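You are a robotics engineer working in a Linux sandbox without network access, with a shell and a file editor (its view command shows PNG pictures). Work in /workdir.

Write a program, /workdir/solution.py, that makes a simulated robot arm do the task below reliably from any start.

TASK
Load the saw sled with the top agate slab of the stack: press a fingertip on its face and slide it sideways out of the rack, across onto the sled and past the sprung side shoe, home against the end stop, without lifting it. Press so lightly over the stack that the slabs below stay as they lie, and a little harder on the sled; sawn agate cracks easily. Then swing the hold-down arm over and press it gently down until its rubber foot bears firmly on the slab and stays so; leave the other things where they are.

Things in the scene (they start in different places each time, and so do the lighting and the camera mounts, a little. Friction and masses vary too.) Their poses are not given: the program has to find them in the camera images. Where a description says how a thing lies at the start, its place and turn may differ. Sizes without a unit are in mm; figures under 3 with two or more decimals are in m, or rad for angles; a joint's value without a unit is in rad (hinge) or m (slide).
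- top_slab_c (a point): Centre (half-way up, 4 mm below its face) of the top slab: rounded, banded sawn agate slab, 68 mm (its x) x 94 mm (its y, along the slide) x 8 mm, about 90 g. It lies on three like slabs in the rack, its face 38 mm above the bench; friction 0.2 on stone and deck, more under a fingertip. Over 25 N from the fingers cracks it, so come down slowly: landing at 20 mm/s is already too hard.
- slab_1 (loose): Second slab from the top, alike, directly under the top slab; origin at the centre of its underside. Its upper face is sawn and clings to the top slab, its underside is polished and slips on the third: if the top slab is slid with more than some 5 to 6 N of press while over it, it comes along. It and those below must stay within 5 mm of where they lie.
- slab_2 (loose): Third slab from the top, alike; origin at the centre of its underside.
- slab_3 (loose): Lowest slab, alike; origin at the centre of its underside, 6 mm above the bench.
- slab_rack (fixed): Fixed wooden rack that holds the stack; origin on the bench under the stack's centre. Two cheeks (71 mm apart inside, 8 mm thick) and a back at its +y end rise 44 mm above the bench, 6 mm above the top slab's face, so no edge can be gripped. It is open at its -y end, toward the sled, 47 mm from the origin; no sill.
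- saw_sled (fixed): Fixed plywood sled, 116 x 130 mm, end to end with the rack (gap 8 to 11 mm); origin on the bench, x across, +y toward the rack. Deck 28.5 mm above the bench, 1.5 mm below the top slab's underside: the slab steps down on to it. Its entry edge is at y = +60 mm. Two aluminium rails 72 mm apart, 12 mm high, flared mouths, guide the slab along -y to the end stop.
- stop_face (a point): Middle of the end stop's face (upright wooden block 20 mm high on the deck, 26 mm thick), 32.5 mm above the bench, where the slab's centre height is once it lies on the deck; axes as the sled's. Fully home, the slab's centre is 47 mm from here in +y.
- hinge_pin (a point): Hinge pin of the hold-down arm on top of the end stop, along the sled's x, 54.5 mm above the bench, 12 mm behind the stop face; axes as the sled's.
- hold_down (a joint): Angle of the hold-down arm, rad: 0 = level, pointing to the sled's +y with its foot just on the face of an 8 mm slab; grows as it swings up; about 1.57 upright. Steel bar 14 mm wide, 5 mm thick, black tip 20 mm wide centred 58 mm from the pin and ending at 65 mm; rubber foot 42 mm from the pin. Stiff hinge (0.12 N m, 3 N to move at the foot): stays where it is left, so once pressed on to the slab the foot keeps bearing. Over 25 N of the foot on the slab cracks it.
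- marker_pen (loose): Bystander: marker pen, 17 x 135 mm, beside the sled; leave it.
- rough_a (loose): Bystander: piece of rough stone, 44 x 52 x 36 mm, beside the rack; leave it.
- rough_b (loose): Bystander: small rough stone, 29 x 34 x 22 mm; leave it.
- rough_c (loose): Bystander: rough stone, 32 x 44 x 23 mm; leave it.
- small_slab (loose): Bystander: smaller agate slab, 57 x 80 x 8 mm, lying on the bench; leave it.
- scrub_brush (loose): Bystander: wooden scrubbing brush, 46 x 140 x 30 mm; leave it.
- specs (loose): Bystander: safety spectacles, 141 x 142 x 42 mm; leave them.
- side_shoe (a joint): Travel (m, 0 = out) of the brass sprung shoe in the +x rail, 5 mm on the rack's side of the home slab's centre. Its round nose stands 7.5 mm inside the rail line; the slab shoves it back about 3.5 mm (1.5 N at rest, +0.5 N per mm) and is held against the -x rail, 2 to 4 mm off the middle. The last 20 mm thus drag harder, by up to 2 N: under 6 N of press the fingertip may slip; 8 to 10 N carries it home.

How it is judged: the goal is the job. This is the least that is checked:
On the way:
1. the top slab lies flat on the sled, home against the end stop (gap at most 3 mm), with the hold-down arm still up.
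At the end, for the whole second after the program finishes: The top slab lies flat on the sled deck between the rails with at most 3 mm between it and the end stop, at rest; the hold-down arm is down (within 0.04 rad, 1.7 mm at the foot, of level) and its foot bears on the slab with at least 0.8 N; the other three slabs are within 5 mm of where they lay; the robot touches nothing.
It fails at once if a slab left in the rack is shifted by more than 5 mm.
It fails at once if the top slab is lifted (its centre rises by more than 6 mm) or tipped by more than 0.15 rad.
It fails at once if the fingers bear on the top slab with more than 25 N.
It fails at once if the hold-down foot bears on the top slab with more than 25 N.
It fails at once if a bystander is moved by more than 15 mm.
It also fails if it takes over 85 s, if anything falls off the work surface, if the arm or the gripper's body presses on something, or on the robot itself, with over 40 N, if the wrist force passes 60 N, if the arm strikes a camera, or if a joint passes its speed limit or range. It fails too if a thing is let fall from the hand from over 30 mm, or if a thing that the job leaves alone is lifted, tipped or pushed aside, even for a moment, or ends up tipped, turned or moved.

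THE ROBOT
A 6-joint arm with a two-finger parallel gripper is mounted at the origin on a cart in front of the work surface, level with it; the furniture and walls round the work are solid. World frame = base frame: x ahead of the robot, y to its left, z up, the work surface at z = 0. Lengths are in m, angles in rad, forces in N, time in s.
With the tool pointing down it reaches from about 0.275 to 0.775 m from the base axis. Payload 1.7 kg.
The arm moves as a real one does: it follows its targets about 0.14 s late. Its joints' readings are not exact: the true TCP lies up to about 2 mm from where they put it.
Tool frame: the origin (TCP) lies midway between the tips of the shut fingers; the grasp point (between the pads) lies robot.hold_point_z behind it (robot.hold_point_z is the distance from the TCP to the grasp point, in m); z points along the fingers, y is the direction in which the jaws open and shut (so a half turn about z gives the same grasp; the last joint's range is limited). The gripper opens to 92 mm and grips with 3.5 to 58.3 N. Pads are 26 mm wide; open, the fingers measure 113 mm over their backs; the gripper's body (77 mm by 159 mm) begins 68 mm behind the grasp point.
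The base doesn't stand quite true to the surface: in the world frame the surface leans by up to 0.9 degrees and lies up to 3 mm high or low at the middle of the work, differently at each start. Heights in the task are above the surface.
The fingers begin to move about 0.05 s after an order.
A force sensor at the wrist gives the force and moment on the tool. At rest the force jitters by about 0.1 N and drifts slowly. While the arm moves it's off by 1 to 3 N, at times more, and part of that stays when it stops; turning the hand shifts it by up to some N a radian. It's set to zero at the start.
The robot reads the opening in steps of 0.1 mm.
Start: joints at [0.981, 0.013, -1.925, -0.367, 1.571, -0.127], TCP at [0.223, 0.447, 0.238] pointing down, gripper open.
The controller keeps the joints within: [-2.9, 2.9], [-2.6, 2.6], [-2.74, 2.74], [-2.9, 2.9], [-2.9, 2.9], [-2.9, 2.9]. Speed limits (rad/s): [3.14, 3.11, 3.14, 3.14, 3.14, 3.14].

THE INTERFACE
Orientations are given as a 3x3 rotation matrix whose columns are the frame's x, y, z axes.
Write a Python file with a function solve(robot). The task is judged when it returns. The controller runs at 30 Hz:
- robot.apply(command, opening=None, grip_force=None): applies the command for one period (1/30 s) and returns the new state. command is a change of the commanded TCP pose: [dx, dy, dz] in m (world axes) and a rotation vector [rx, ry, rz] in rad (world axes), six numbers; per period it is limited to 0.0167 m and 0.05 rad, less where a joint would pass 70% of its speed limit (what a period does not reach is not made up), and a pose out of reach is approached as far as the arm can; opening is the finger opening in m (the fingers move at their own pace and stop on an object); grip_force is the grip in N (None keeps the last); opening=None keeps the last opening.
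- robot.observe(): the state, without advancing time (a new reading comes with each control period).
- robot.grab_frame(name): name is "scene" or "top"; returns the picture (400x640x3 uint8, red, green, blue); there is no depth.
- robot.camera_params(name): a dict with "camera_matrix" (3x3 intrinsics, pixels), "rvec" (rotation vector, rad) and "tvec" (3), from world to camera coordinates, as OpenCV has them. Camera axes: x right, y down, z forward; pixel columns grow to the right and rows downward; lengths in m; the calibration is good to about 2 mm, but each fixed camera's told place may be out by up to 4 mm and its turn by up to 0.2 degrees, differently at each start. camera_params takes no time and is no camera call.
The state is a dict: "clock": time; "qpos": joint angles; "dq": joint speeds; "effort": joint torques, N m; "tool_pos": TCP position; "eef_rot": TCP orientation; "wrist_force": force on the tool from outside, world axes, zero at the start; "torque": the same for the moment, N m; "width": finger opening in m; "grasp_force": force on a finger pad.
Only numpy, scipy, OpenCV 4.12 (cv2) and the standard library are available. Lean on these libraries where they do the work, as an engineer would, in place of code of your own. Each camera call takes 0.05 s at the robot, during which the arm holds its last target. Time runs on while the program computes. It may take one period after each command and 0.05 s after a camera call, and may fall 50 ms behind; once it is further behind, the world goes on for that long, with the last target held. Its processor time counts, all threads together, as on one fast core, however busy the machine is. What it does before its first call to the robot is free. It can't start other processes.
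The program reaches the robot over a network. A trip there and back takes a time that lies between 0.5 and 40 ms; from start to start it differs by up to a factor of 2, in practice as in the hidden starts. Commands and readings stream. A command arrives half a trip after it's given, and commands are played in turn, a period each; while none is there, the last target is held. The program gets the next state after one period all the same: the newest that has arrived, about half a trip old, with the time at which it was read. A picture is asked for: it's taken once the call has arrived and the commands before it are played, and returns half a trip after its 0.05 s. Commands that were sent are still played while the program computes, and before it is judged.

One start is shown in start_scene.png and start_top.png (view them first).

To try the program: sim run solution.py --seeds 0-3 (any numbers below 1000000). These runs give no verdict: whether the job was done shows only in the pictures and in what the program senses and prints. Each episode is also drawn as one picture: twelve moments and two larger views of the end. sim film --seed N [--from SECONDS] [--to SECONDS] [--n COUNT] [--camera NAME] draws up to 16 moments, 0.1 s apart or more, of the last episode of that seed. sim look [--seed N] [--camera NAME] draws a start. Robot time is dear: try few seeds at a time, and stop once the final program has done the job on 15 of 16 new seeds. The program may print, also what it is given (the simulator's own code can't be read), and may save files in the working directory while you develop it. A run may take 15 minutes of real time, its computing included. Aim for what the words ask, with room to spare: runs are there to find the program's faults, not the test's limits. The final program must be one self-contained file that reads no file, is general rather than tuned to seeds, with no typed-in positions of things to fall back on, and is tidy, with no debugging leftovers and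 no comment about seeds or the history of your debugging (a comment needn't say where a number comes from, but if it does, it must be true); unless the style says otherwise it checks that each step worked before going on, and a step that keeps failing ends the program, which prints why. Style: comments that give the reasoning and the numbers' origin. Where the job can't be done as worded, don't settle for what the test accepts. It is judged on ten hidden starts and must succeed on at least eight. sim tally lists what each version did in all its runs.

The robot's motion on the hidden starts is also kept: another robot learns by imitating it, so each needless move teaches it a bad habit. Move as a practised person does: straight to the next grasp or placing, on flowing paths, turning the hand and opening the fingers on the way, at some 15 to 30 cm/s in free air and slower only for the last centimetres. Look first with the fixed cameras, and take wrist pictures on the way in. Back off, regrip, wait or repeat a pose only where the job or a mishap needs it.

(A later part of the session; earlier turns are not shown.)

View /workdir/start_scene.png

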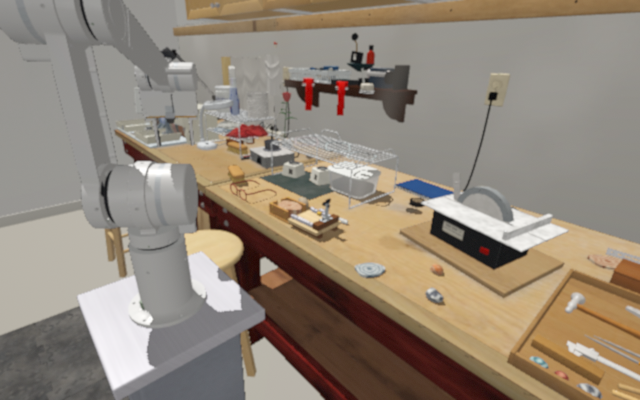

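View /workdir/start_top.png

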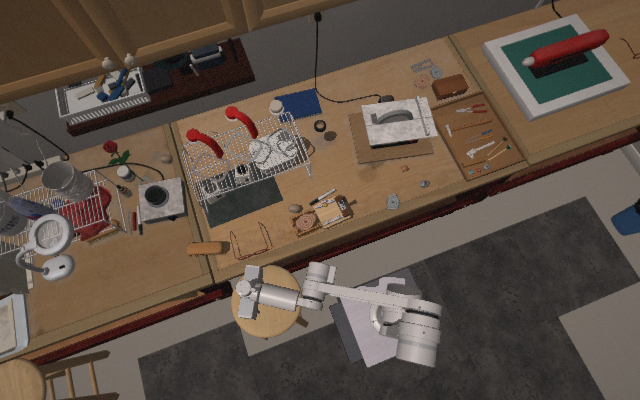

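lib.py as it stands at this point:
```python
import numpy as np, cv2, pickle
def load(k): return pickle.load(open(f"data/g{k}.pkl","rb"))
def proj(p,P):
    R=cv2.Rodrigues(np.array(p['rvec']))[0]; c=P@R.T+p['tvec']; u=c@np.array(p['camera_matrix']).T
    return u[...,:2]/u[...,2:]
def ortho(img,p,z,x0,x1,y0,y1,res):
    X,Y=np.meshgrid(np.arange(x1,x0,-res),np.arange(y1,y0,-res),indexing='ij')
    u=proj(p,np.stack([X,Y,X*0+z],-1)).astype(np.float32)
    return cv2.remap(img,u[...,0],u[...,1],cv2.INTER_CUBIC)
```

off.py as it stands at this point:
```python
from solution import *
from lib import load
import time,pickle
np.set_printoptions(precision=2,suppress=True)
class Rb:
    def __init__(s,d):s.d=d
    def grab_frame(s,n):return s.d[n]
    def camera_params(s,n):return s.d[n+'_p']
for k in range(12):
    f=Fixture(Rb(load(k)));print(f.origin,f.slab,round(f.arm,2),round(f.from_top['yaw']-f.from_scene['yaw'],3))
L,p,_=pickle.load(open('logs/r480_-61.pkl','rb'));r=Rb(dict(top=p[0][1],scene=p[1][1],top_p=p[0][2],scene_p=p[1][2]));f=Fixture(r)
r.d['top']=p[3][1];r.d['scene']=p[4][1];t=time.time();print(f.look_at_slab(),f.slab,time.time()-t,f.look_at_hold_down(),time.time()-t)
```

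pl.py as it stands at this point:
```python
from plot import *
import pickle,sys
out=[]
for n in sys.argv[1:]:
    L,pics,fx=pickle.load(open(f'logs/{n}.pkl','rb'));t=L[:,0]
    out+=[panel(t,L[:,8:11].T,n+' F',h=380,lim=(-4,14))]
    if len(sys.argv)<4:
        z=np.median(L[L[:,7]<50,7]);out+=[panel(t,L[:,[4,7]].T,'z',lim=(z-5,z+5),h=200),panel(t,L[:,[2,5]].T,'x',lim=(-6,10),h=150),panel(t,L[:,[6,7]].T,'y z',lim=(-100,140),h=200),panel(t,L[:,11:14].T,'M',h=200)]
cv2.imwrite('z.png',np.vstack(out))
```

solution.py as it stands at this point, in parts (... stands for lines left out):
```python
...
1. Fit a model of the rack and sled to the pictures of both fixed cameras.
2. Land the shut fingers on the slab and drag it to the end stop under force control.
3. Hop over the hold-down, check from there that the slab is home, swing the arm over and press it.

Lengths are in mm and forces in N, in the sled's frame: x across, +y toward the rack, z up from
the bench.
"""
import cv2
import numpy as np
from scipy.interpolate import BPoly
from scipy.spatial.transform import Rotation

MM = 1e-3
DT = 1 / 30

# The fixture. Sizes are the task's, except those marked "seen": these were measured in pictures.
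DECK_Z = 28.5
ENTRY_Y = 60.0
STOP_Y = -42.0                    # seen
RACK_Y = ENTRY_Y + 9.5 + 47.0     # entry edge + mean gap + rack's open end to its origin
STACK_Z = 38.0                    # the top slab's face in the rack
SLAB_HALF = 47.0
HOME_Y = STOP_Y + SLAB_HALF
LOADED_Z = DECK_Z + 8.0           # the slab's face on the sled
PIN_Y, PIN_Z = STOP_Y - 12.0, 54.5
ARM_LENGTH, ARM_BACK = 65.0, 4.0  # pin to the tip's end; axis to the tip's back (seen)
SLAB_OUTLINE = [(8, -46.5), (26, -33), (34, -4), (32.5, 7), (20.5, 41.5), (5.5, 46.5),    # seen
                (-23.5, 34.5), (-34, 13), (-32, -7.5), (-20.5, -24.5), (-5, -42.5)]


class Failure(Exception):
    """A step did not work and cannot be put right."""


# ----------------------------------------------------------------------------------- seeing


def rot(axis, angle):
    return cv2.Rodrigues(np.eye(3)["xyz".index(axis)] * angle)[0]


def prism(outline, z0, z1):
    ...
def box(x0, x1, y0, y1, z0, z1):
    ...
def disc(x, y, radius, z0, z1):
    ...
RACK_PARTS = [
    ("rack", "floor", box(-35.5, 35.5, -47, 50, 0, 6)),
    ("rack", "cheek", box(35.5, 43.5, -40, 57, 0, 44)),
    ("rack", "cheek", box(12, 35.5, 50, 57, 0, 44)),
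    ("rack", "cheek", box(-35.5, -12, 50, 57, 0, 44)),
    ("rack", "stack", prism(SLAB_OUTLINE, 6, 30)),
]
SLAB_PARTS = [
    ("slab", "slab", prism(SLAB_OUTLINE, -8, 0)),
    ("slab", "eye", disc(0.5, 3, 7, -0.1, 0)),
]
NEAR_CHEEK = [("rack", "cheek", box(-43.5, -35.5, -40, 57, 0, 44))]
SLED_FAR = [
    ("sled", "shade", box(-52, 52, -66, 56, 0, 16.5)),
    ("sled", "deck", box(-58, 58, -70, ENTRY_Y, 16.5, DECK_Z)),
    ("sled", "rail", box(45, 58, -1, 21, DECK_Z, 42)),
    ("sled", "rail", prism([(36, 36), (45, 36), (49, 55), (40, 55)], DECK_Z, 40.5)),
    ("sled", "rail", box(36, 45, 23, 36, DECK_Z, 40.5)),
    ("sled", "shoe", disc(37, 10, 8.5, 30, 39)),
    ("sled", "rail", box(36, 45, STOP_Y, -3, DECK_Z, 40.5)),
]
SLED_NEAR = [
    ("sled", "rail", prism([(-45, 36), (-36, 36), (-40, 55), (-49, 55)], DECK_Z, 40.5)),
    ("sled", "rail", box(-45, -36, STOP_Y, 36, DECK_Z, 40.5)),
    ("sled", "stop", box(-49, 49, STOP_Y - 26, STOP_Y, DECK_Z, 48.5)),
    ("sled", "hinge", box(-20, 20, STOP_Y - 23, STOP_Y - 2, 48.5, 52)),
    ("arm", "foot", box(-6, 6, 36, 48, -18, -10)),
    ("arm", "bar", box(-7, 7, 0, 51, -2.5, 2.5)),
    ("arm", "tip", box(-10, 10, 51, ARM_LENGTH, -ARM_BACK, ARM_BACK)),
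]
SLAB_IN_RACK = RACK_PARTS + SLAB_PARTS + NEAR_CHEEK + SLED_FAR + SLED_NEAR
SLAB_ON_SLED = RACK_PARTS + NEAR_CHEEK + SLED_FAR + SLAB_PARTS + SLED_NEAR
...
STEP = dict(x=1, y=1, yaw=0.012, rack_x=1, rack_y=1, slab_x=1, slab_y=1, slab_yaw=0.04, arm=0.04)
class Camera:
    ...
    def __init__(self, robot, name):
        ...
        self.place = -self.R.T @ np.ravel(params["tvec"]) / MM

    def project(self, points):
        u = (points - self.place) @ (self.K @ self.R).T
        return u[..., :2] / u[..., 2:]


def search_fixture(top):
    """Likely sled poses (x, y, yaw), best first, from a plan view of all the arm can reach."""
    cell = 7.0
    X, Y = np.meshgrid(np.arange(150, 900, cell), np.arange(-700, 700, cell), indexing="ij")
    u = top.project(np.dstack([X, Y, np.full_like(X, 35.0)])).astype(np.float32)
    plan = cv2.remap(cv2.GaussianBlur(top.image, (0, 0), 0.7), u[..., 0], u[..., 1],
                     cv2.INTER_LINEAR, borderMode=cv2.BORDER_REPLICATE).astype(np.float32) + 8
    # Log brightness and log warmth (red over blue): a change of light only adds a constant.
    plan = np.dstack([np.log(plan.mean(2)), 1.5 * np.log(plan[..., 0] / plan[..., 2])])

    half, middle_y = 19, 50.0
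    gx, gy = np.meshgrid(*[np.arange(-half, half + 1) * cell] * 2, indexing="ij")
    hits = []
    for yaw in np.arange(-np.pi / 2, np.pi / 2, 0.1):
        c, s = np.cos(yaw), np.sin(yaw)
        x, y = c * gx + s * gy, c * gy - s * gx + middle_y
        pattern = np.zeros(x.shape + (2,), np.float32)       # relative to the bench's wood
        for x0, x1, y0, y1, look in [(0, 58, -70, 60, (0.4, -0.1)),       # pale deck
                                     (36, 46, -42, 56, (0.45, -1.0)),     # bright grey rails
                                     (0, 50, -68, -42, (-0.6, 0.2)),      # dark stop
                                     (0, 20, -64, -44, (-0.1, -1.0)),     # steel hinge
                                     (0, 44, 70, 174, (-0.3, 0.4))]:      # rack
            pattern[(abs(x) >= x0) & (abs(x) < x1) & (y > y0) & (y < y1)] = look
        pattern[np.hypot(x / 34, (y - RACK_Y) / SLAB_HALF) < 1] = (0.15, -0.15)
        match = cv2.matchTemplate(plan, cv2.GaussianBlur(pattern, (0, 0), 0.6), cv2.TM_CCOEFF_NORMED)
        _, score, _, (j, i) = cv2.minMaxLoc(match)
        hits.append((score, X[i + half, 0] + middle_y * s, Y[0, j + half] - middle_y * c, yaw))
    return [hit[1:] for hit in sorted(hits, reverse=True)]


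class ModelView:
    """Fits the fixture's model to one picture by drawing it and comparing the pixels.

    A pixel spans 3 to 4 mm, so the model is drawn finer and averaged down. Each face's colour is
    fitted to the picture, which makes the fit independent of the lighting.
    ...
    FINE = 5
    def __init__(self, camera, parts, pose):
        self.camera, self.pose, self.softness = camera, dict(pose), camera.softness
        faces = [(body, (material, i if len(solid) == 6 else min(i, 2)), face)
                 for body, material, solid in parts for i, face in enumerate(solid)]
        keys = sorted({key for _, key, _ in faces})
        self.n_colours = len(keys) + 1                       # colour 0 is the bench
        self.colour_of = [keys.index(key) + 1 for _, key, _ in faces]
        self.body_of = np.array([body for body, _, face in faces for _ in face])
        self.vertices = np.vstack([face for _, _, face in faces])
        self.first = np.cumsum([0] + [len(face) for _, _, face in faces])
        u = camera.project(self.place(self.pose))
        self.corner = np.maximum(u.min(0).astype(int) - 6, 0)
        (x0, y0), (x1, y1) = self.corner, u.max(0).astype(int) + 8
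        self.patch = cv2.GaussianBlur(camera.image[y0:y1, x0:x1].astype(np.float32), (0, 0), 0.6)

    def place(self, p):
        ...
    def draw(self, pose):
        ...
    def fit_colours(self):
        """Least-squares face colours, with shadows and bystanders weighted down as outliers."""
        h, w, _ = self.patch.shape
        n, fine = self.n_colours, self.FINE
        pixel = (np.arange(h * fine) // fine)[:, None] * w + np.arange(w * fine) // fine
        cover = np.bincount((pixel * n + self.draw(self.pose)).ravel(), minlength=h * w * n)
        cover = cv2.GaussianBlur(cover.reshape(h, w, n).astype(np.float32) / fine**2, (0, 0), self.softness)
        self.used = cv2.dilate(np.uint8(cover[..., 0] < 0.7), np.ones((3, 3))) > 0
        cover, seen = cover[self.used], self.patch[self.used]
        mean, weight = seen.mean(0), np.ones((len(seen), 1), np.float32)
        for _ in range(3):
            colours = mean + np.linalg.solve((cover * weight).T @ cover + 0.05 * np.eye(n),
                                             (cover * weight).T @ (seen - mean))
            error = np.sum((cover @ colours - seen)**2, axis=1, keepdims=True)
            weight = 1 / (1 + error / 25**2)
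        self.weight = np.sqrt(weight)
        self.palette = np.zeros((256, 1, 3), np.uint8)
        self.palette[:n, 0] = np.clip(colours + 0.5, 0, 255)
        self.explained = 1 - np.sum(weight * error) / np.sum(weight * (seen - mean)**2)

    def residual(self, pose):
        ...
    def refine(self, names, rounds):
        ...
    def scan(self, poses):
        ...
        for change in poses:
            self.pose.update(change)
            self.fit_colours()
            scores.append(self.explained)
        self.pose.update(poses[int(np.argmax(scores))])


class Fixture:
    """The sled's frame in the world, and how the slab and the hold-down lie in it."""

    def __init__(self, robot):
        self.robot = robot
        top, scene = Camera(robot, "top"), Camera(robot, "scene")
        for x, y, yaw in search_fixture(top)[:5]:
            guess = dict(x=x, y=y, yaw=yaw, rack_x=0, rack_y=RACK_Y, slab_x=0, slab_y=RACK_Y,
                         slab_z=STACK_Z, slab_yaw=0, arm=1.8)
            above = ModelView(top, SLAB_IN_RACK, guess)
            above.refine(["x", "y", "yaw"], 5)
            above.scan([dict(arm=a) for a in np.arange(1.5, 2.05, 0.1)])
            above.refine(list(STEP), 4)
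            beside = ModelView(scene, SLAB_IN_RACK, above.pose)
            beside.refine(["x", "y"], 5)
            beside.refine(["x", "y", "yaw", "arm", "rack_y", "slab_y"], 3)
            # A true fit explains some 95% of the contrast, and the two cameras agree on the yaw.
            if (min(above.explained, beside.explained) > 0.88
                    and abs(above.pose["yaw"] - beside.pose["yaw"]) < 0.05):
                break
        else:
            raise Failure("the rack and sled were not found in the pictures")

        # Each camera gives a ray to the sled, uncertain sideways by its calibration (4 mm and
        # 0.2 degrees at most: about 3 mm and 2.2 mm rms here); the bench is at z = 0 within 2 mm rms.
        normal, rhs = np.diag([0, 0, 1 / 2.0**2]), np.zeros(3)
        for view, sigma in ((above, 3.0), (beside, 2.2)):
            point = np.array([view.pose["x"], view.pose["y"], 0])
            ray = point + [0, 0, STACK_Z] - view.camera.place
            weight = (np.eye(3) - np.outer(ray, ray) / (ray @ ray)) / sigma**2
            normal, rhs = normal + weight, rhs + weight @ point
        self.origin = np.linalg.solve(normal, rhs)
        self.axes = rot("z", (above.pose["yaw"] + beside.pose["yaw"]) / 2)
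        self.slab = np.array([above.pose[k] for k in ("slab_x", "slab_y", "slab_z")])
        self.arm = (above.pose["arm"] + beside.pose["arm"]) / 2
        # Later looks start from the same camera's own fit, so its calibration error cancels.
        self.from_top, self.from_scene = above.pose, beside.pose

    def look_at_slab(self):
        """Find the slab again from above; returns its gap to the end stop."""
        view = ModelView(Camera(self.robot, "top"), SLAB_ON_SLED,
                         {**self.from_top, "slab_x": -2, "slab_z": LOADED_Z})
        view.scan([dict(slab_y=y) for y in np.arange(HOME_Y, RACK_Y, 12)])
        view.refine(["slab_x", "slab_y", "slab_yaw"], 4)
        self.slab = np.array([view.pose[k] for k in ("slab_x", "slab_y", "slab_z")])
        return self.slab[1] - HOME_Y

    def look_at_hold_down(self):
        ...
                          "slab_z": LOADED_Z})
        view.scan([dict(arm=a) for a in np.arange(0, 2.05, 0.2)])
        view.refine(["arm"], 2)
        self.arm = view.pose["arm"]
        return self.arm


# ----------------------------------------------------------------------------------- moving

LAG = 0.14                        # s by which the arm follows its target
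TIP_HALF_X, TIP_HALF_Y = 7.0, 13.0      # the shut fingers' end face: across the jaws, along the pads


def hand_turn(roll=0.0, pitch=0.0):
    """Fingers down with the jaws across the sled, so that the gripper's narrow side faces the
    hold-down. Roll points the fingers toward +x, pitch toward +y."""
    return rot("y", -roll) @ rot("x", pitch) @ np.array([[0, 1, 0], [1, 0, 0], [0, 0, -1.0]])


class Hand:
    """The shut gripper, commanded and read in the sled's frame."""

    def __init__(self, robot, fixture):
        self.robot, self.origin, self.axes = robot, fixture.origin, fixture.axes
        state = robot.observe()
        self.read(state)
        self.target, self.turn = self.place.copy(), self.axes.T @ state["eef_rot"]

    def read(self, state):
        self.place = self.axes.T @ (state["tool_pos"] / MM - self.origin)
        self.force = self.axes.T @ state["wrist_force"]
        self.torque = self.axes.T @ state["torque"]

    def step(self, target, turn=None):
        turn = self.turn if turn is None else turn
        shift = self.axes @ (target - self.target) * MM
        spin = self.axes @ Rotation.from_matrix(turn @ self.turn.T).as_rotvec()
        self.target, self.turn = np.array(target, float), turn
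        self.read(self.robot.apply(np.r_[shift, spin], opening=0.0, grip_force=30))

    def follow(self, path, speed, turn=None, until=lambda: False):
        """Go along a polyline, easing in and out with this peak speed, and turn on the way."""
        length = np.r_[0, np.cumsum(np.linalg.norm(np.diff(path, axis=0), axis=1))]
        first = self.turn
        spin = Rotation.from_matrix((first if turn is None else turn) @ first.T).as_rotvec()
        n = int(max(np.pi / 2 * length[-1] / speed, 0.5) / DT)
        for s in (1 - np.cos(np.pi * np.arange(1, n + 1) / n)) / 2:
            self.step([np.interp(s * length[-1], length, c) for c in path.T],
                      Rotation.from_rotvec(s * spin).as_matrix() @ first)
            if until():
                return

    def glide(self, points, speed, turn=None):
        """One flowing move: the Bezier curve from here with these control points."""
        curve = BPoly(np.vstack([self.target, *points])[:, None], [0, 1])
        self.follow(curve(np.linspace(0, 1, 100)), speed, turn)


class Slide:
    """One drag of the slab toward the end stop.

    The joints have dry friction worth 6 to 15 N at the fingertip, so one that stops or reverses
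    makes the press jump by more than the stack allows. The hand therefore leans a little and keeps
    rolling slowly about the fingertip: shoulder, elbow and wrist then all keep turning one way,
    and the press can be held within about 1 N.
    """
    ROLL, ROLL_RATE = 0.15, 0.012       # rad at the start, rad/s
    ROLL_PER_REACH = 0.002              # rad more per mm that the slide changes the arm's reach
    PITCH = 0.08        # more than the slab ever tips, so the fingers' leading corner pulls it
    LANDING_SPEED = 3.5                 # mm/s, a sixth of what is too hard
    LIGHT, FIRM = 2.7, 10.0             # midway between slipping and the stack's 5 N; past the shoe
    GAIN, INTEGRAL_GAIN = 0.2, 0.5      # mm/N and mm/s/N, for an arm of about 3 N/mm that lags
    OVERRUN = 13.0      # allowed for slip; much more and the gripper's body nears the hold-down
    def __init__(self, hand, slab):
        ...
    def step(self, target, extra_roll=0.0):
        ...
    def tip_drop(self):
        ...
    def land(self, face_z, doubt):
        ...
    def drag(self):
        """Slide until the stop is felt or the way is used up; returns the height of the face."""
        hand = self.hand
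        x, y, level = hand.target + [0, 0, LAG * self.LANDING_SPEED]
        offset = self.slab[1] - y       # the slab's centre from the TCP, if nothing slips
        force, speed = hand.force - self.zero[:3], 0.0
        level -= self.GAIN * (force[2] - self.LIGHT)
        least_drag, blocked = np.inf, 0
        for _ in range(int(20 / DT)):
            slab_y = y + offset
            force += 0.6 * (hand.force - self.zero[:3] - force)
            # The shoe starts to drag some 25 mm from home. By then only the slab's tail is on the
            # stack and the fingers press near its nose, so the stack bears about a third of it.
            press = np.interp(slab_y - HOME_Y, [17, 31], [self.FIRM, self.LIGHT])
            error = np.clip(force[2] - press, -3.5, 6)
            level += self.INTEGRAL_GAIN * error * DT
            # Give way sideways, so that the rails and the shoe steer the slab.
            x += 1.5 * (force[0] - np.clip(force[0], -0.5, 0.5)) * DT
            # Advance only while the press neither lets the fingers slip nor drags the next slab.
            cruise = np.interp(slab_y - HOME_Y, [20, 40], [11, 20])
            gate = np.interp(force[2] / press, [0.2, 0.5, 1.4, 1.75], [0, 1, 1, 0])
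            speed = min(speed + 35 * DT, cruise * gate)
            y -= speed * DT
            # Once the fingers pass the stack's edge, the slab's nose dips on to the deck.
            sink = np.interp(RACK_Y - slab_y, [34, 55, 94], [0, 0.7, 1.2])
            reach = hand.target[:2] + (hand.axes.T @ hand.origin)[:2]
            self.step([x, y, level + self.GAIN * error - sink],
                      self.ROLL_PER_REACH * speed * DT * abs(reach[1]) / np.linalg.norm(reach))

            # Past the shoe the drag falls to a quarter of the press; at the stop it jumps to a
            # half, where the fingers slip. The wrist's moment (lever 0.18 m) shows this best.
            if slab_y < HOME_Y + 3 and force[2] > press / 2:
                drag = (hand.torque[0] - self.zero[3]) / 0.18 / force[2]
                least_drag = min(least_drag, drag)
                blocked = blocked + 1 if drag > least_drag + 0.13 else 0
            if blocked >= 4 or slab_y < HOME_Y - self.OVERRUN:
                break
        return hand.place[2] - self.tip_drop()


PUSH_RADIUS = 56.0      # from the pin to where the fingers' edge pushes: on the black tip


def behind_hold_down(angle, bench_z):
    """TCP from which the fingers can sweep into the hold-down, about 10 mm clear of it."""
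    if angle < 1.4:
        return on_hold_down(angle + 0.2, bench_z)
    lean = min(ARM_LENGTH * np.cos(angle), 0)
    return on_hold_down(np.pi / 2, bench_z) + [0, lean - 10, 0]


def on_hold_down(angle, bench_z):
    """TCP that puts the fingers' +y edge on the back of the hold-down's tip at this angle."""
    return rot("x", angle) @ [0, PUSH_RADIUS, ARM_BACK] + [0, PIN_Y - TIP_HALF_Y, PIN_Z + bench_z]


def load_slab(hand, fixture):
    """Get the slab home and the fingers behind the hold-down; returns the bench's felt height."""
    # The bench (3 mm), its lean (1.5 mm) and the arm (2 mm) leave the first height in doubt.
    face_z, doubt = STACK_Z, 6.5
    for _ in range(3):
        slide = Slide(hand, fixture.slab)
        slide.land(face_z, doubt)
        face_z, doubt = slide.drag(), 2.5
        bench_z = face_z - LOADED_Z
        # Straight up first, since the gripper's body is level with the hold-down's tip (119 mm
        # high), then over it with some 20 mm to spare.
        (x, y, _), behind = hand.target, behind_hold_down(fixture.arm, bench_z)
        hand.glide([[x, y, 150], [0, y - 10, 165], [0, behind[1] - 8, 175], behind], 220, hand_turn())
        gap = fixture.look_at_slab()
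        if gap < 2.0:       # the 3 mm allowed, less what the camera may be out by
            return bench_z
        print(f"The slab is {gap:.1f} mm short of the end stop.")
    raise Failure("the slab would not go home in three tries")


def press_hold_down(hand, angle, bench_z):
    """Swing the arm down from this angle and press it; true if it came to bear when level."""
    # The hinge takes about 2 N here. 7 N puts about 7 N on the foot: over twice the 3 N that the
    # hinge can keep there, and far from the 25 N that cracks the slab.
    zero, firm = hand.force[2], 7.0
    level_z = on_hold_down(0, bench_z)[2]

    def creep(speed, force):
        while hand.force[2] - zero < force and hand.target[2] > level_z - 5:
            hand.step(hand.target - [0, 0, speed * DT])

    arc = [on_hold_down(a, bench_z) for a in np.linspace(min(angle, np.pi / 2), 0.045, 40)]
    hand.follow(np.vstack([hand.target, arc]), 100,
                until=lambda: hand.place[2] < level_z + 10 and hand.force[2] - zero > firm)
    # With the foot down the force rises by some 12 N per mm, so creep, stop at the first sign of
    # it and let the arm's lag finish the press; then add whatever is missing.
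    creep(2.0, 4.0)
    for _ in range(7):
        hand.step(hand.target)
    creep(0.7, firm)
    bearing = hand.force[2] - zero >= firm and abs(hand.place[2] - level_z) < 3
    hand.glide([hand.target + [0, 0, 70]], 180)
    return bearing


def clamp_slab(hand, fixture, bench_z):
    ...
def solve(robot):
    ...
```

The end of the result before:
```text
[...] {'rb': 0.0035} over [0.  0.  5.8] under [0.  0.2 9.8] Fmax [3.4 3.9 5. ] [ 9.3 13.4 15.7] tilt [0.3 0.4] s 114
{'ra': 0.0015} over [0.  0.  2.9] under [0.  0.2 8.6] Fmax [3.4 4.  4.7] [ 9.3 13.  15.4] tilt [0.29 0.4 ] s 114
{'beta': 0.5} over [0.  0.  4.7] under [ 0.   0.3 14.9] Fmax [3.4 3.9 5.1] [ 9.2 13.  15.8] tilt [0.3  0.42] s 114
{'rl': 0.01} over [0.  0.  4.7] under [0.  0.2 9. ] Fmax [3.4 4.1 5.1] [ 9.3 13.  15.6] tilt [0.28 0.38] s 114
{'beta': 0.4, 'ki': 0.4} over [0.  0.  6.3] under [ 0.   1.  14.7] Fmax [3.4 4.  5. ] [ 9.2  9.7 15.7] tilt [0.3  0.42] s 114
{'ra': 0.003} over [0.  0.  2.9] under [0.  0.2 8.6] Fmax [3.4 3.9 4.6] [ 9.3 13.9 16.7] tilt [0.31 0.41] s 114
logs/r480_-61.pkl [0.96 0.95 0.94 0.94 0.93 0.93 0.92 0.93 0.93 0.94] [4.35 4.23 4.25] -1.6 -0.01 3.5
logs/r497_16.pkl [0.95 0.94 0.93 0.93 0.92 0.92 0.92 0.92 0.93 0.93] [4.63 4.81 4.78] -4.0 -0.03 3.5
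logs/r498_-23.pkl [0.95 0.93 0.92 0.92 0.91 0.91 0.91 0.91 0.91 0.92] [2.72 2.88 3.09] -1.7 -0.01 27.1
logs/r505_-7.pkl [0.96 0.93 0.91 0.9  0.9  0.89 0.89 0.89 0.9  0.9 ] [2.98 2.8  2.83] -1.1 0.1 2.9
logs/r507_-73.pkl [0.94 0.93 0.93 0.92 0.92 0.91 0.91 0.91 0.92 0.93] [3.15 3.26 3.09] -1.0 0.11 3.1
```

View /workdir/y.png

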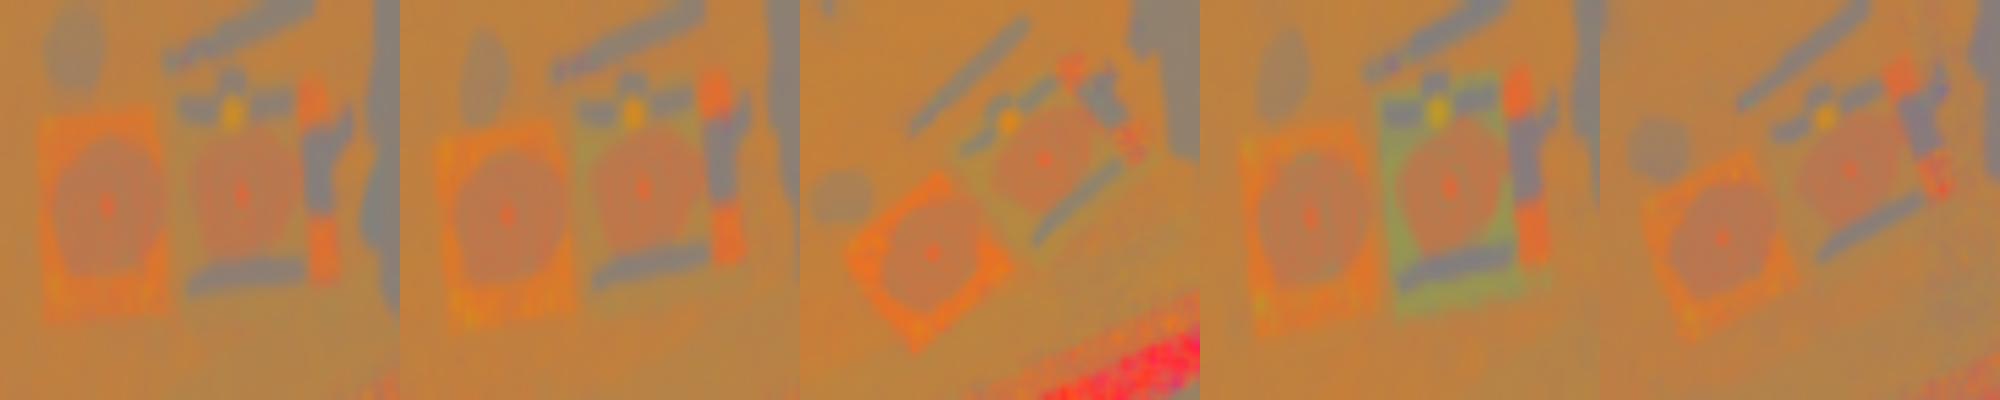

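```bash
cd /workdir; cat vision.py motion.py > solution.py; python3 - <<'E'
s=open('solution.py').read()
def R(a,b):
    global s
    assert s.count(a)==1,(s.count(a),a); s=s.replace(a,b)
def cut(a,b,new):
    global s
    i=s.index(a);j=s.index(b,i);s=s[:i]+new+s[j:]
R("STOP_Y = -42.0 ","STOP_Y = -43.0 ")
R('''        return u[..., :2] / u[..., 2:]
''','''        return u[..., :2] / u[..., 2:]

    def without_shadows(self):
        """A copy that shows each pixel's tint alone, with its brightness divided out."""
        plain, image = copy.copy(self), self.image.astype(np.float32) + 1
        plain.image = np.clip(200 * image / image.mean(2, keepdims=True) - 72, 0, 255)
        return plain
''')
R("import cv2\n","import copy\n\nimport cv2\n")
cut("        for x, y, yaw in search_fixture(top)[:5]:","        # Each camera gives a ray",'''        above, beside = fit_fixture(top, scene)

''')
R("class Fixture:\n",'''def fit_fixture(top, scene):
    """The model fitted to each camera; by tint alone if a shadow's edge spoils the plain fit."""
    for x, y, yaw in search_fixture(top)[:4]:
        guess = dict(x=x, y=y, yaw=yaw, rack_x=0, rack_y=RACK_Y, slab_x=0, slab_y=RACK_Y,
                     slab_z=STACK_Z, slab_yaw=0, arm=1.8)
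        for tint_only in (False, True):
            above = ModelView(top.without_shadows() if tint_only else top, SLAB_IN_RACK, guess)
            above.refine(["x", "y", "yaw"], 5)
            above.scan([dict(arm=a) for a in np.arange(1.5, 2.05, 0.1)])
            above.refine(list(STEP), 4)
            beside = ModelView(scene.without_shadows() if tint_only else scene, SLAB_IN_RACK, above.pose)
            beside.refine(["x", "y"], 5)
            beside.refine(["x", "y", "yaw", "arm"], 3)
            # A true fit explains some 95% of the contrast, and the cameras agree on the yaw.
            if (min(above.explained, beside.explained) > 0.9
                    and abs(above.pose["yaw"] - beside.pose["yaw"]) < 0.035):
                return above, beside
    raise Failure("the rack and sled were not found in the pictures")


class Fixture:
''')
cut("        # Later looks start","# -------------",'''        self.from_top = above.pose      # the same camera's later looks are free of its calibration error

    def look_at_slab(self):
        """Find the slab again from above, under the hand's shadow; returns its gap to the stop."""
        view = ModelView(Camera(self.robot, "top").without_shadows(), SLAB_ON_SLED,
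                         {**self.from_top, "slab_x": -2, "slab_z": LOADED_Z})
        view.scan([dict(slab_y=y) for y in np.arange(HOME_Y, RACK_Y, 12)])
        view.refine(["slab_x", "slab_y", "slab_yaw"], 4)
        self.slab = np.array([view.pose[k] for k in ("slab_x", "slab_y", "slab_z")])
        return self.slab[1] - HOME_Y


''')
R('''        top, scene = Camera(robot, "top"), Camera(robot, "scene")
        above, beside = fit_fixture(top, scene)''','''        above, beside = fit_fixture(Camera(robot, "top"), Camera(robot, "scene"))''')
R("    ROLL_PER_REACH = 0.002              # rad more per mm that the slide changes the arm's reach\n",
  "    ROLL_IN, ROLL_OUT = 0.002, 0.0045   # rad more per mm by which the arm's reach shrinks, grows\n")
R("LIGHT, FIRM = 2.7, 10.0","LIGHT, FIRM = 2.6, 10.0")
R("    GAIN, INTEGRAL_GAIN = 0.2, 0.5      # mm/N and mm/s/N, for an arm of about 3 N/mm that lags\n",
  "    GAIN, INTEGRAL_GAIN = 0.13, 0.45    # mm/N, mm/s/N; more would ring, given the arm's lag\n")
R("        least_drag, blocked = np.inf, 0\n","        height, least_drag, blocked = hand.place[2], np.inf, 0\n")
R("force += 0.6 *","force += 0.8 *")
R("            level += self.INTEGRAL_GAIN * error * DT\n","""            # The fingers' own height tells how the face leans, and dips as the slab steps down.
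            level += self.INTEGRAL_GAIN * error * DT + 0.7 * (hand.place[2] - height)
            height = hand.place[2]
""")
R("[11, 20])","[11, 18])")
cut("            # Once the fingers pass the stack's edge","\n            # Past the shoe",'''            reach = hand.target[:2] + (hand.axes.T @ hand.origin)[:2]
            outward = -speed * DT * reach[1] / np.linalg.norm(reach)
            self.step([x, y, level + self.GAIN * error],
                      max(self.ROLL_OUT * outward, -self.ROLL_IN * outward))
''')
cut("def behind_hold_down","def on_hold_down","")
R("def load_slab(",'''def behind_hold_down(angle, bench_z):
    """TCP behind the raised hold-down; 13 mm cover the doubt about its place and its angle."""
    return on_hold_down(np.pi / 2, bench_z) + [0, min(ARM_LENGTH * np.cos(angle), 0) - 13, 0]


def load_slab(''')
cut("def press_hold_down","def solve",'''def press_hold_down(hand, bench_z):
    """Swing the arm over from behind and press it; true if the foot came to bear when level."""
    level_z, start = on_hold_down(0, bench_z)[2], hand.force[2]
    arc = [on_hold_down(a, bench_z) for a in np.linspace(np.pi / 2, 0.045, 40)]
    hand.follow(np.vstack([hand.target, arc]), 100,
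                until=lambda: hand.place[2] < level_z + 10 and hand.force[2] - start > 8)

    # Creep the last 2.5 mm. While the arm still turns, the fingers feel just the hinge (2 N); once
    # the foot is down the force rises by some 12 N per mm, so stop at the first sign of that.
    readings, hinge = [], start + 2
    while hand.force[2] < hinge + (2 if len(readings) > 8 else 5) and hand.target[2] > level_z - 5:
        hand.step(hand.target - [0, 0, 2.0 * DT])
        readings.append(hand.force[2])
        if len(readings) > 8:
            hinge = np.median(readings)
    for _ in range(7):      # the arm's lag carries the press on
        hand.step(hand.target)
    # 4.5 N more than the hinge takes are 6 N at the foot: twice what the hinge can keep there
    # afterwards, and a quarter of what cracks the slab.
    firm = hinge + 4.5
    while hand.force[2] < firm and hand.target[2] > level_z - 5:
        hand.step(hand.target - [0, 0, 0.7 * DT])
    # Nothing but the level hold-down can stop the fingers at this height.
    bearing = hand.force[2] >= firm and abs(hand.place[2] - level_z) < 2.5
    hand.glide([hand.target + [0, 0, 50]], 150)
    return bearing


def clamp_slab(hand, fixture, bench_z):
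    for attempt in range(2):
        if attempt:
            behind = behind_hold_down(fixture.arm, bench_z)
            hand.glide([[*hand.target[:2], 180], [*behind[:2], 180], behind], 200)
        if press_hold_down(hand, bench_z):
            return
        print("The hold-down did not come to bear on the slab.")
    raise Failure("the hold-down would not go down in two tries")


''')
open('solution.py','w').write(s)
E
cat > off.py <<'E'
from solution import *
from lib import load,proj
import time,pickle
from multiprocessing import Pool
np.set_printoptions(precision=2,suppress=True,linewidth=200);cv2.setNumThreads(0)
class Rb:
    def __init__(s,d):s.d=d
    def grab_frame(s,n):return s.d[n]
    def camera_params(s,n):return s.d[n+'_p']
def one(k):
    d=load(k);f=Fixture(Rb(d));g=np.random.default_rng(k);out=f"{f.origin} {f.slab} {f.arm:.2f}";ya=lambda f:np.arctan2(f.axes[1,0],f.axes[0,0])
    for i in range(4):
        e=dict(d);a=g.uniform(0,6.3);c=f.origin+f.axes@[0,g.uniform(-30,130),30];t=np.array([np.cos(a),np.sin(a),0]);n=np.array([-t[1],t[0],0]);w=g.choice([60,200])
        for nm in('top','scene'):
            m=np.zeros((400,640),np.uint8);cv2.fillConvexPoly(m,proj(d[nm+'_p'],np.array([c-t*300,c+t*300,c+t*300+n*w,c-t*300+n*w])/1e3).astype(np.int32),1)
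            e[nm]=(d[nm]*(1-.55*cv2.GaussianBlur(m.astype(float),(0,0),.6)[...,None])).astype(np.uint8)
        t0=time.time()
        try: h=Fixture(Rb(e));out+=f"\n    {h.origin-f.origin} {ya(h)-ya(f):.3f} {h.slab-f.slab} {h.arm-f.arm:.2f} {time.time()-t0:.1f}"
        except Exception as x: out+="\n    "+repr(x)
    return out
print("\n".join(Pool(4).map(one,range(12))))
E
OMP_NUM_THREADS=1 OPENBLAS_NUM_THREADS=1 python3 off.py
```

```text
[480.07 -59.93   0.54] [  1.34 113.02  38.  ] 1.92
    [ 287.73 -254.38   -2.6 ] 1.568 [ 4.33 -4.48  0.  ] -0.39 0.8
    [ 0.5  -0.5  -0.24] -0.000 [-2.22 -0.01  0.  ] 0.00 0.7
    [ 1.28 -0.07  0.2 ] -0.002 [-2.6   0.95  0.  ] -0.41 0.7
    [ 287.73 -254.38   -2.6 ] 1.568 [ 4.33 -4.48  0.  ] -0.39 0.8
[497.66 -22.98  -0.44] [  1.62 113.78  38.  ] 1.68
    [ 0.19 -0.26  0.2 ] -0.007 [-0.18  5.09  0.  ] -0.17 0.7
    [ 265.06 -282.35   -0.25] 1.016 [ 3.39 -6.68  0.  ] -0.17 0.8
    [ 265.06 -282.35   -0.25] 1.016 [ 3.39 -6.68  0.  ] -0.17 0.8
    [-0.67  1.09 -0.07] -0.012 [-0.69 -1.    0.  ] -0.12 0.7
[507.1  -72.93  -0.84] [ -0.04 117.42  38.  ] 1.72
    [ 260.55 -239.92   -0.11] 1.239 [  4.57 -11.2    0.  ] -0.17 0.7
    [0.82 0.44 0.42] 0.009 [-1.03  0.96  0.  ] -0.21 0.7
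    [1.23 0.23 0.55] -0.001 [-0.    0.66  0.  ] 0.14 1.1
    [ 261.11 -239.87    0.14] 1.239 [  2.94 -10.08   0.  ] -0.17 0.7
[497.07  17.09  -0.43] [ -1.26 116.64  38.  ] 1.82
    [ 278.16 -325.12    0.33] 1.587 [ 1.36 -7.42  0.  ] -0.33 0.7
    [ 0.4   1.15 -0.22] 0.022 [ 3.64 -1.4   0.  ] 0.14 0.7
    [ 278.16 -325.12    0.33] 1.587 [ 1.36 -7.42  0.  ] -0.33 0.7
    [ 278.16 -325.12    0.33] 1.587 [ 1.36 -7.42  0.  ] -0.33 0.7
[458.61  45.29  -0.15] [  1.12 114.81  38.  ] 1.72
    [ 0.35 -2.46  0.74] -0.001 [-2.07  3.63  0.  ] -0.12 0.7
    [0.78 0.24 0.36] -0.006 [-2.66  0.12  0.  ] -0.10 0.7
    [ 303.33 -357.11   -1.21] 1.434 [ 6.25 -8.44  0.  ] -0.16 0.8
    [ 0.   -0.08  0.23] -0.007 [1.14 4.16 0.  ] 0.03 0.7
[505.42  -6.04   1.55] [  0.35 118.84  38.  ] 1.80
    [0.04 0.34 0.02] -0.002 [ 0.24 -1.2   0.  ] 0.00 0.7
    [ 0.65 -0.67 -0.5 ] 0.004 [ 0.62 -0.35  0.  ] 0.14 1.0
    [ 258.23 -308.83   -2.67] 1.554 [  5.74 -10.75   0.  ] -0.29 0.8
    [0.31 0.08 0.03] -0.003 [ 0.85 -4.31  0.  ] -0.01 0.7
[463.78   5.67   1.73] [  0.04 114.41  38.  ] 1.90
    [ 315.65 -321.57   -1.28] 1.407 [ 9.65 -6.1   0.  ] -0.41 0.8
    [ 315.65 -321.57   -1.28] 1.407 [ 9.65 -6.1   0.  ] -0.41 0.7
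    [ 315.65 -321.57   -1.28] 1.407 [ 9.65 -6.1   0.  ] -0.41 0.8
    [ 315.65 -321.57   -1.28] 1.407 [ 9.65 -6.1   0.  ] -0.41 0.8
[499.31  23.57  -0.81] [  2.98 112.91  38.  ] 1.51
    [ 272.82 -337.51    1.1 ] 1.437 [ 1.86 -5.67  0.  ] -0.03 0.7
    [ 1.22 -0.13  0.02] 0.001 [-0.56  0.13  0.  ] 0.11 1.1
    [ 276.56 -341.51    0.56] 1.500 [ 4.54 -3.95  0.  ] -0.06 0.7
    [-0.36 -1.05  0.77] 0.012 [0.69 1.35 0.  ] 0.05 0.7
[513.23   5.67   0.69] [  0.73 114.58  38.  ] 1.78
    [ 254.94 -320.25   -2.13] 1.126 [ 5.92 -6.16  0.  ] -0.24 0.7
    [1.12 0.03 0.25] -0.001 [-0.63 -0.17  0.  ] 0.02 1.1
    [ 254.94 -320.25   -2.13] 1.126 [ 5.92 -6.16  0.  ] -0.24 0.7
    [ 0.42 -1.22 -0.05] 0.012 [0.98 1.81 0.  ] -0.15 0.7
[462.03 -13.92   0.75] [  1.91 115.76  38.  ] 1.89
    [ 312.18 -298.02   -2.08] 1.115 [ 1.29 -7.15  0.  ] -0.34 0.8
    [1.33 0.08 0.38] 0.003 [-0.32  0.16  0.  ] -0.01 1.1
    [ 0.52 -0.15  0.25] 0.001 [-3.06 -1.04  0.  ] -0.36 0.7
    [ 3.87 -8.26 -1.2 ] 0.010 [-0.16  6.56  0.  ] -0.35 0.7
[504.93   9.37   1.49] [  0.98 118.13  38.  ] 1.99
    [ 0.78 -1.32 -0.12] 0.005 [0.36 1.22 0.  ] -0.07 1.1
    [ 265.83 -318.02   -2.98] 1.529 [ 2.56 -8.42  0.  ] -0.49 0.7
    [ 0.15  1.39 -0.08] -0.023 [-2.02 -2.08  0.  ] 0.02 0.7
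    [ 265.83 -318.02   -2.98] 1.529 [ 2.56 -8.42  0.  ] -0.49 0.7
[495.96  37.17  -0.91] [  2.37 113.83  38.  ] 1.48
    [ 4.54 -2.16  0.68] 0.046 [ 5.12 -0.24  0.  ] 0.23 0.7
    [ 266.32 -349.      0.03] 1.561 [-1.87 -3.53  0.  ] 0.05 0.7
    [ 266.32 -349.      0.03] 1.561 [-1.87 -3.53  0.  ] 0.05 0.7
    [0.28 0.16 0.18] 0.005 [-1.53  7.97  0.  ] 0.04 0.7
```

```bash
cd /workdir; python3 - <<'E'
s=open('solution.py').read()
def R(a,b):
    global s
    assert s.count(a)==1,(s.count(a),a); s=s.replace(a,b)
def cut(a,b,new):
    global s
    i=s.index(a);j=s.index(b,i);s=s[:i]+new+s[j:]
cut("    # Log brightness and log warmth","\n    half, middle_y",'''    # Logs of red over green and of green over blue: shadows leave them as they are, and a change
    # in the light's colour only adds a constant.
    plan = np.log(plan[..., :2] / plan[..., 1:])
''')
cut("        for x0, x1, y0, y1, look in","        match = ",'''        for x0, x1, y0, y1, tint in [(0, 58, -70, 60, (-0.15, 0.05)),     # yellow deck
                                     (36, 46, -42, 56, (-0.25, -0.3)),    # grey rails
                                     (0, 50, -68, -42, (0.2, 0.0)),       # red-brown stop
                                     (0, 20, -64, -44, (-0.25, -0.3)),    # steel hinge
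                                     (0, 44, 70, 174, (0.15, 0.12))]:     # orange rack
            pattern[(abs(x) >= x0) & (abs(x) < x1) & (y > y0) & (y < y1)] = tint
        pattern[np.hypot(x / 34, (y - RACK_Y) / SLAB_HALF) < 1] = (0.07, -0.13)       # pink slab
''')
R("return [hit[1:] for hit in sorted(hits, reverse=True)]","return sorted(hits, reverse=True)")
R("for x, y, yaw in search_fixture(top)[:4]","for _, x, y, yaw in search_fixture(top)[:4]")
open('solution.py','w').write(s)
E
cat > o2.py <<'E'
from solution import *
from lib import load
np.set_printoptions(precision=3,suppress=True,linewidth=200);cv2.setNumThreads(0)
class Rb:
    def __init__(s,d):s.d=d
    def grab_frame(s,n):return s.d[n]
    def camera_params(s,n):return s.d[n+'_p']
A=[]
for k in range(12):
    r=Rb(load(k));top,scene=Camera(r,'top'),Camera(r,'scene');h=search_fixture(top);_,x,y,yaw=h[0]
    o=[q[0] for q in h if np.hypot(q[1]-x,q[2]-y)>80];o2=[]
    guess = dict(x=x, y=y, yaw=yaw, rack_x=0, rack_y=RACK_Y, slab_x=0, slab_y=RACK_Y,slab_z=STACK_Z, slab_yaw=0, arm=1.8)
    for t in(0,1):
        a=ModelView(top.without_shadows() if t else top,SLAB_IN_RACK,guess);a.refine(["x","y","yaw"],5);a.refine(list(STEP),4)
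        b=ModelView(scene.without_shadows() if t else scene,SLAB_IN_RACK,a.pose);b.refine(["x","y"],5);b.refine(["x","y","yaw","arm"],3)
        o2.append([a.pose[k] for k in('x','y','yaw','slab_x','slab_y','arm')]+[b.pose[k] for k in('x','y','yaw','arm')]+[a.explained,b.explained])
    o2=np.array(o2);print(round(h[0][0],2),round(max(o),2),o2[1,:10]-o2[0,:10],o2[:,10:].ravel(),o2[:,2]-o2[:,8],o2[1,[5,9]]);A.append(o2[1]-o2[0])
print(np.mean(A,0),np.std(A,0))
E
OMP_NUM_THREADS=1 OPENBLAS_NUM_THREADS=1 python3 o2.py
```

```text
0.62 0.34 [ 0.573  0.043 -0.005 -0.942 -0.672  0.04   1.075 -0.32   0.004 -0.023] [0.963 0.965 0.967 0.927] [ 0.003 -0.006] [1.849 1.764]
0.67 0.35 [ 1.025 -1.025 -0.001 -1.185  0.596 -0.082  3.478  0.989  0.006 -0.086] [0.96  0.965 0.963 0.953] [-0.    -0.007] [1.734 1.675]
0.61 0.34 [ 0.283  0.151 -0.009 -0.528  0.858  0.025  3.356  2.086 -0.003 -0.008] [0.965 0.963 0.965 0.938] [ 0.002 -0.004] [1.871 1.828]
0.68 0.36 [-0.478  0.967 -0.001  1.67  -1.439  0.012  0.886  1.503  0.001 -0.019] [0.957 0.964 0.96  0.918] [-0.    -0.002] [1.841 1.796]
0.68 0.34 [ 0.082  0.251 -0.006  0.31  -0.485 -0.033  3.773  3.04   0.008 -0.179] [0.964 0.958 0.964 0.92 ] [ 0.008 -0.006] [1.737 1.58 ]
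Traceback (most recent call last):
  File "/workdir/o2.py", line 17, in <module>
    o2=np.array(o2);print(round(h[0][0],2),round(max(o),2),o2[1,:10]-o2[0,:10],o2[:,10:].ravel(),o2[:,2]-o2[:,8],o2[1,[5,9]]);A.append(o2[1]-o2[0])
                                                 ~~~^^^
ValueError: max() iterable argument is empty
```

```bash
cd /workdir; sed -i 's/max(o),2/max(o+[0]),2/' o2.py; OMP_NUM_THREADS=1 OPENBLAS_NUM_THREADS=1 python3 o2.py | tail -8
```

```text
0.74 0 [ 0.457  0.1   -0.002  0.467 -0.44   0.043 -0.696 -2.222  0.006  0.001] [0.969 0.965 0.973 0.927] [-0.003 -0.011] [1.848 1.798]
0.63 0.31 [ 0.823 -0.088  0.003 -0.65  -0.49   0.098  1.767 -0.079  0.009  0.152] [0.949 0.953 0.946 0.932] [-0.001 -0.007] [1.877 1.938]
0.72 0.33 [ 1.209  0.119 -0.003 -0.825  0.008  0.009  0.653 -0.267  0.004 -0.023] [0.964 0.957 0.954 0.912] [ 0.005 -0.002] [1.782 1.748]
0.72 0 [ 0.456  0.105 -0.006 -0.277 -0.641  0.013  2.282  0.98   0.005  0.017] [0.97  0.971 0.968 0.956] [-0.003 -0.014] [1.809 1.789]
0.59 0.33 [ 0.552 -0.069 -0.002 -0.176  0.091  0.003  2.965  1.35   0.009 -0.031] [0.97  0.964 0.968 0.947] [-0.006 -0.017] [1.881 1.853]
0.66 0.33 [ 0.002 -0.521  0.001  0.598  0.701  0.022  0.873 -1.747  0.011 -0.013] [0.959 0.954 0.971 0.929] [ 0.003 -0.007] [1.886 1.872]
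0.65 0.34 [ 1.479  0.244 -0.016 -2.359 -0.592  0.003  2.874 -0.181 -0.012 -0.093] [0.942 0.944 0.962 0.923] [ 0.001 -0.004] [1.789 1.709]
[ 0.539  0.023 -0.004 -0.325 -0.209  0.013  1.94   0.428  0.004 -0.025  0.003 -0.028] [0.521 0.452 0.005 0.981 0.647 0.041 1.335 1.461 0.006 0.074 0.007 0.011]
```

```bash
cd /workdir; python3 - <<'E'
s=open('solution.py').read()
def R(a,b):
    global s
    assert s.count(a)==1,(s.count(a),a); s=s.replace(a,b)
def cut(a,b,new):
    global s
    i=s.index(a);j=s.index(b,i);s=s[:i]+new+s[j:]
R("import copy\n\n","")
cut("\n    def without_shadows","\n\ndef search_fixture","")
R('''"""Likely sled poses (x, y, yaw), best first, from a plan view of all the arm can reach."""''','''"""Rough sled pose (x, y, yaw), from a plan view of all that the arm can reach."""''')
R("    return sorted(hits, reverse=True)\n",'''    score, x, y, yaw = max(hits)
    if score < 0.42:        # the fixture scores 0.6 or so, the clutter about 0.35
        raise Failure("the rack and sled were not found in the top picture")
    return x, y, yaw
''')
R('''fitted to the picture, which makes the fit independent of the lighting.''','''fitted to the picture, and brightness is divided out, so lighting and shadows matter little.''')
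R('''        self.patch = cv2.GaussianBlur(camera.image[y0:y1, x0:x1].astype(np.float32), (0, 0), 0.6)''','''        patch = camera.image[y0:y1, x0:x1].astype(np.float32) + 1
        tint = 128 + 200 * (patch / patch.mean(2, keepdims=True) - 1)
        self.patch = cv2.GaussianBlur(np.clip(tint, 0, 255), (0, 0), 0.6)''')
R("with shadows and bystanders weighted","with the bystanders' pixels weighted")
cut("def fit_fixture","class Fixture","")
R('''        above, beside = fit_fixture(Camera(robot, "top"), Camera(robot, "scene"))
''','''        top, scene = Camera(robot, "top"), Camera(robot, "scene")
        x, y, yaw = search_fixture(top)
        guess = dict(x=x, y=y, yaw=yaw, rack_x=0, rack_y=RACK_Y, slab_x=0, slab_y=RACK_Y,
                     slab_z=STACK_Z, slab_yaw=0, arm=1.8)
        above = ModelView(top, SLAB_IN_RACK, guess)
        above.refine(["x", "y", "yaw"], 6)
        above.refine(list(STEP), 4)
        beside = ModelView(scene, SLAB_IN_RACK, above.pose)
        beside.refine(["x", "y"], 6)
        beside.refine(["x", "y", "yaw", "arm"], 4)
        # A true fit explains over 90% of the contrast, and the yaws agree to about 0.02 rad.
        if (min(above.explained, beside.explained) < 0.8
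                or abs(above.pose["yaw"] - beside.pose["yaw"]) > 0.07):
            raise Failure("the pictures do not fit the rack and sled")
''')
R('''Camera(self.robot, "top").without_shadows()''','''Camera(self.robot, "top")''')
R("from above, under the hand's shadow; returns its gap to the stop.","from above; returns its gap to the end stop.")
cut('''    """TCP behind the raised''',"\n\ndef load_slab",'''    """TCP 10 mm behind the raised hold-down. Its angle is seen only roughly, so allow for it
    leaning back to at least 1.95 rad."""
    lean = ARM_LENGTH * np.cos(max(angle, 1.95))
    return on_hold_down(np.pi / 2, bench_z) + [0, lean - 10, 0]
''')
open('solution.py','w').write(s)
E
OMP_NUM_THREADS=1 OPENBLAS_NUM_THREADS=1 python3 off.py | awk 'NR%5==1||NR%5==2||/Fail/||/ [0-9][0-9][0-9]\./'
cat > an.py <<'E'
from solution import *
import pickle,sys
np.set_printoptions(precision=1,suppress=True,linewidth=200)
class Rb:
    def __init__(s,d):s.d=d
    def grab_frame(s,n):return s.d[n]
    def camera_params(s,n):return s.d[n+'_p']
for n in sys.argv[1:]:
    L,p,fx=pickle.load(open(f'logs/{n}.pkl','rb'));t=L[:,0]
    i0=np.argmax(L[:,4]<52);i1=i0+np.argmax(L[i0+20:,4]>55)+20;c=i0+np.argmax(L[i0:,3]<L[i0+25,3]-.01);z=np.mean(L[c-20:c-6,8:14],0)
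    S=L[c:i1];F=np.convolve(S[:,10]-z[2],np.ones(3)/3,'same');tr=S[0,6]-S[:,6];m=(tr>2)&(tr<72);dr=(S[:,11]-z[3])/.18/F.clip(1)
    k=(tr>88)&(S[:,6]>tr[-1]*0+S[-12,6]+4)
    j=i1+np.argmin(L[i1:,3]);H=L[j:];e=np.argmin(H[:,4]);hz=np.mean(L[-4:,10]);lift=H[max(e-45,0):e-25,10]
    r=Rb({'top':p[2][1],'top_p':p[2][2]});f=fx['from_top'];P=RACK_PARTS[:-1]+[('slab','stack',prism(SLAB_OUTLINE,-24,-8))]+SLAB_PARTS+NEAR_CHEEK
    v=ModelView(Camera(r,'top'),P,{**f,'slab_z':30});v.refine(['slab_x','slab_y','slab_yaw'],5)
    print(f"{n:10} land@{t[c]-t[i0]:.1f}s z{S[0,7]:.1f} light {F[m].min():.1f}..{F[m].max():.1f} firm max {F.max():.1f} shoe ratio {np.percentile(dr[k],90):.2f} stop ratio {dr[-14:-6].max():.2f} endy {S[-6,6]-HOME_Y:.1f} roll {np.arcsin(S[-8,-3]):.2f} gap {fx['slab'][1]-HOME_Y:.1f} | clamp +{H[:,10].max()-np.median(lift):.1f} (peak {H[:,10].max():.1f}) creep {np.sum((H[:,4]<H[e,4]+5))/30:.1f}s | slab2-top0 {v.pose['slab_y']-f['slab_y']:.1f},{v.pose['slab_x']-f['slab_x']:.1f} slab2-rack {v.pose['slab_y']-f['rack_y']:.1f}")
E
cat solution.py devtail.py > dev.py; sim run dev.py --seeds 5-8
```

```text
[481.1  -60.36   0.55] [ -0.03 112.55  38.  ] 1.80
    [-0.08  0.   -0.01] 0.000 [ 0.11 -0.05  0.  ] 0.00 0.7
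[499.32 -23.54   0.09] [  0.47 114.15  38.  ] 1.70
    [-0.04 -0.09  0.02] 0.000 [0.5  0.28 0.  ] -0.00 0.7
[508.29 -72.71  -0.29] [ -0.31 118.43  38.  ] 1.85
    [ 0.03 -0.04  0.01] -0.001 [-0.22 -0.05  0.  ] -0.00 0.7
[497.05  17.97  -0.28] [  0.37 115.41  38.  ] 1.82
    [ 0.01 -0.04 -0.08] 0.000 [ 0.07 -0.14  0.  ] -0.00 0.7
[460.04  45.73   0.53] [  0.89 114.38  38.  ] 1.63
    [ 0.15 -0.06  0.08] 0.002 [ 0.04 -0.02  0.  ] -0.01 0.7
[506.18  -6.46   1.33] [  0.6  118.57  38.  ] 1.80
    [ 0.01 -0.02 -0.03] -0.001 [ 0.03 -0.01  0.  ] -0.00 0.7
[465.23   5.4    1.95] [ -0.57 114.3   38.  ] 1.89
    [-0.03 -0.03 -0.01] -0.001 [-0.04 -0.06  0.  ] -0.00 0.7
[500.37  23.44  -0.98] [  2.5  113.03  38.  ] 1.77
    [-0.11  0.07 -0.02] -0.002 [-0.   -0.05  0.  ] 0.00 0.7
[514.29   5.74   1.01] [  0.38 114.4   38.  ] 1.80
    [ 0.03  0.03 -0.01] -0.000 [-0.28  0.08  0.  ] 0.00 0.8
[463.4  -13.68   1.28] [  1.26 115.93  38.  ] 1.87
    [-0.01 -0.08 -0.01] 0.002 [0.31 0.03 0.  ] 0.00 0.7
[505.65   8.06   1.44] [  1.7  118.72  38.  ] 1.88
    [-0.08 -0.01  0.03] 0.001 [0.19 0.68 0.  ] -0.00 0.7
[498.34  36.78  -0.93] [  0.16 113.08  38.  ] 1.74
    [ 0.01 -0.06 -0.04] -0.000 [0.1  0.06 0.  ] -0.00 0.7
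seed 5: ran (20.93 s, 0.57 s of it while the program computed)
  peaks (forces smoothed over 0.04 s; joint_speed as a share of its limit): {'wrist_N': 12.25, 'joint_speed': 0.57}
  printed:
    The slab is home and clamped.
    r460_46 [460.   45.6   0.6] yaw -0.144 slab [  1.1 114.8  38. ] [-3.5  0.1 36.5] arm 1.63 1.63
seed 6: ran (20.38 s, 0.61 s of it while the program computed)
  peaks (forces smoothed over 0.04 s; joint_speed as a share of its limit): {'wrist_N': 10.86, 'joint_speed': 0.51}
  printed:
    The slab is home and clamped.
    r465_5 [465.2   5.3   1.9] yaw -0.076 slab [ -0.5 114.3  38. ] [-2.2  2.7 36.5] arm 1.87 1.87
seed 7: ran (20.22 s, 0.61 s of it while the program computed)
  peaks (forces smoothed over 0.04 s; joint_speed as a share of its limit): {'wrist_N': 11.22, 'joint_speed': 0.49}
  printed:
    The slab is home and clamped.
    r501_23 [500.6  23.3  -0.9] yaw -0.164 slab [  1.6 113.   38. ] [-3.4  3.1 36.5] arm 1.76 1.76
seed 8: ran (21.05 s, 0.66 s of it while the program computed)
  peaks (forces smoothed over 0.04 s; joint_speed as a share of its limit): {'wrist_N': 11.27, 'joint_speed': 0.42}
  printed:
    The slab is home and clamped.
    r514_6 [514.3   5.7   1. ] yaw 0.171 slab [ -0.3 114.3  38. ] [-2.2 -0.3 36.5] arm 1.79 1.79
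seed 5 drawn, picture: /workdir/pics/film_22_5.png
seed 6 drawn, picture: /workdir/pics/film_22_6.png
seed 7 drawn, picture: /workdir/pics/film_22_7.png
seed 8 drawn, picture: /workdir/pics/film_22_8.png
4 run
```

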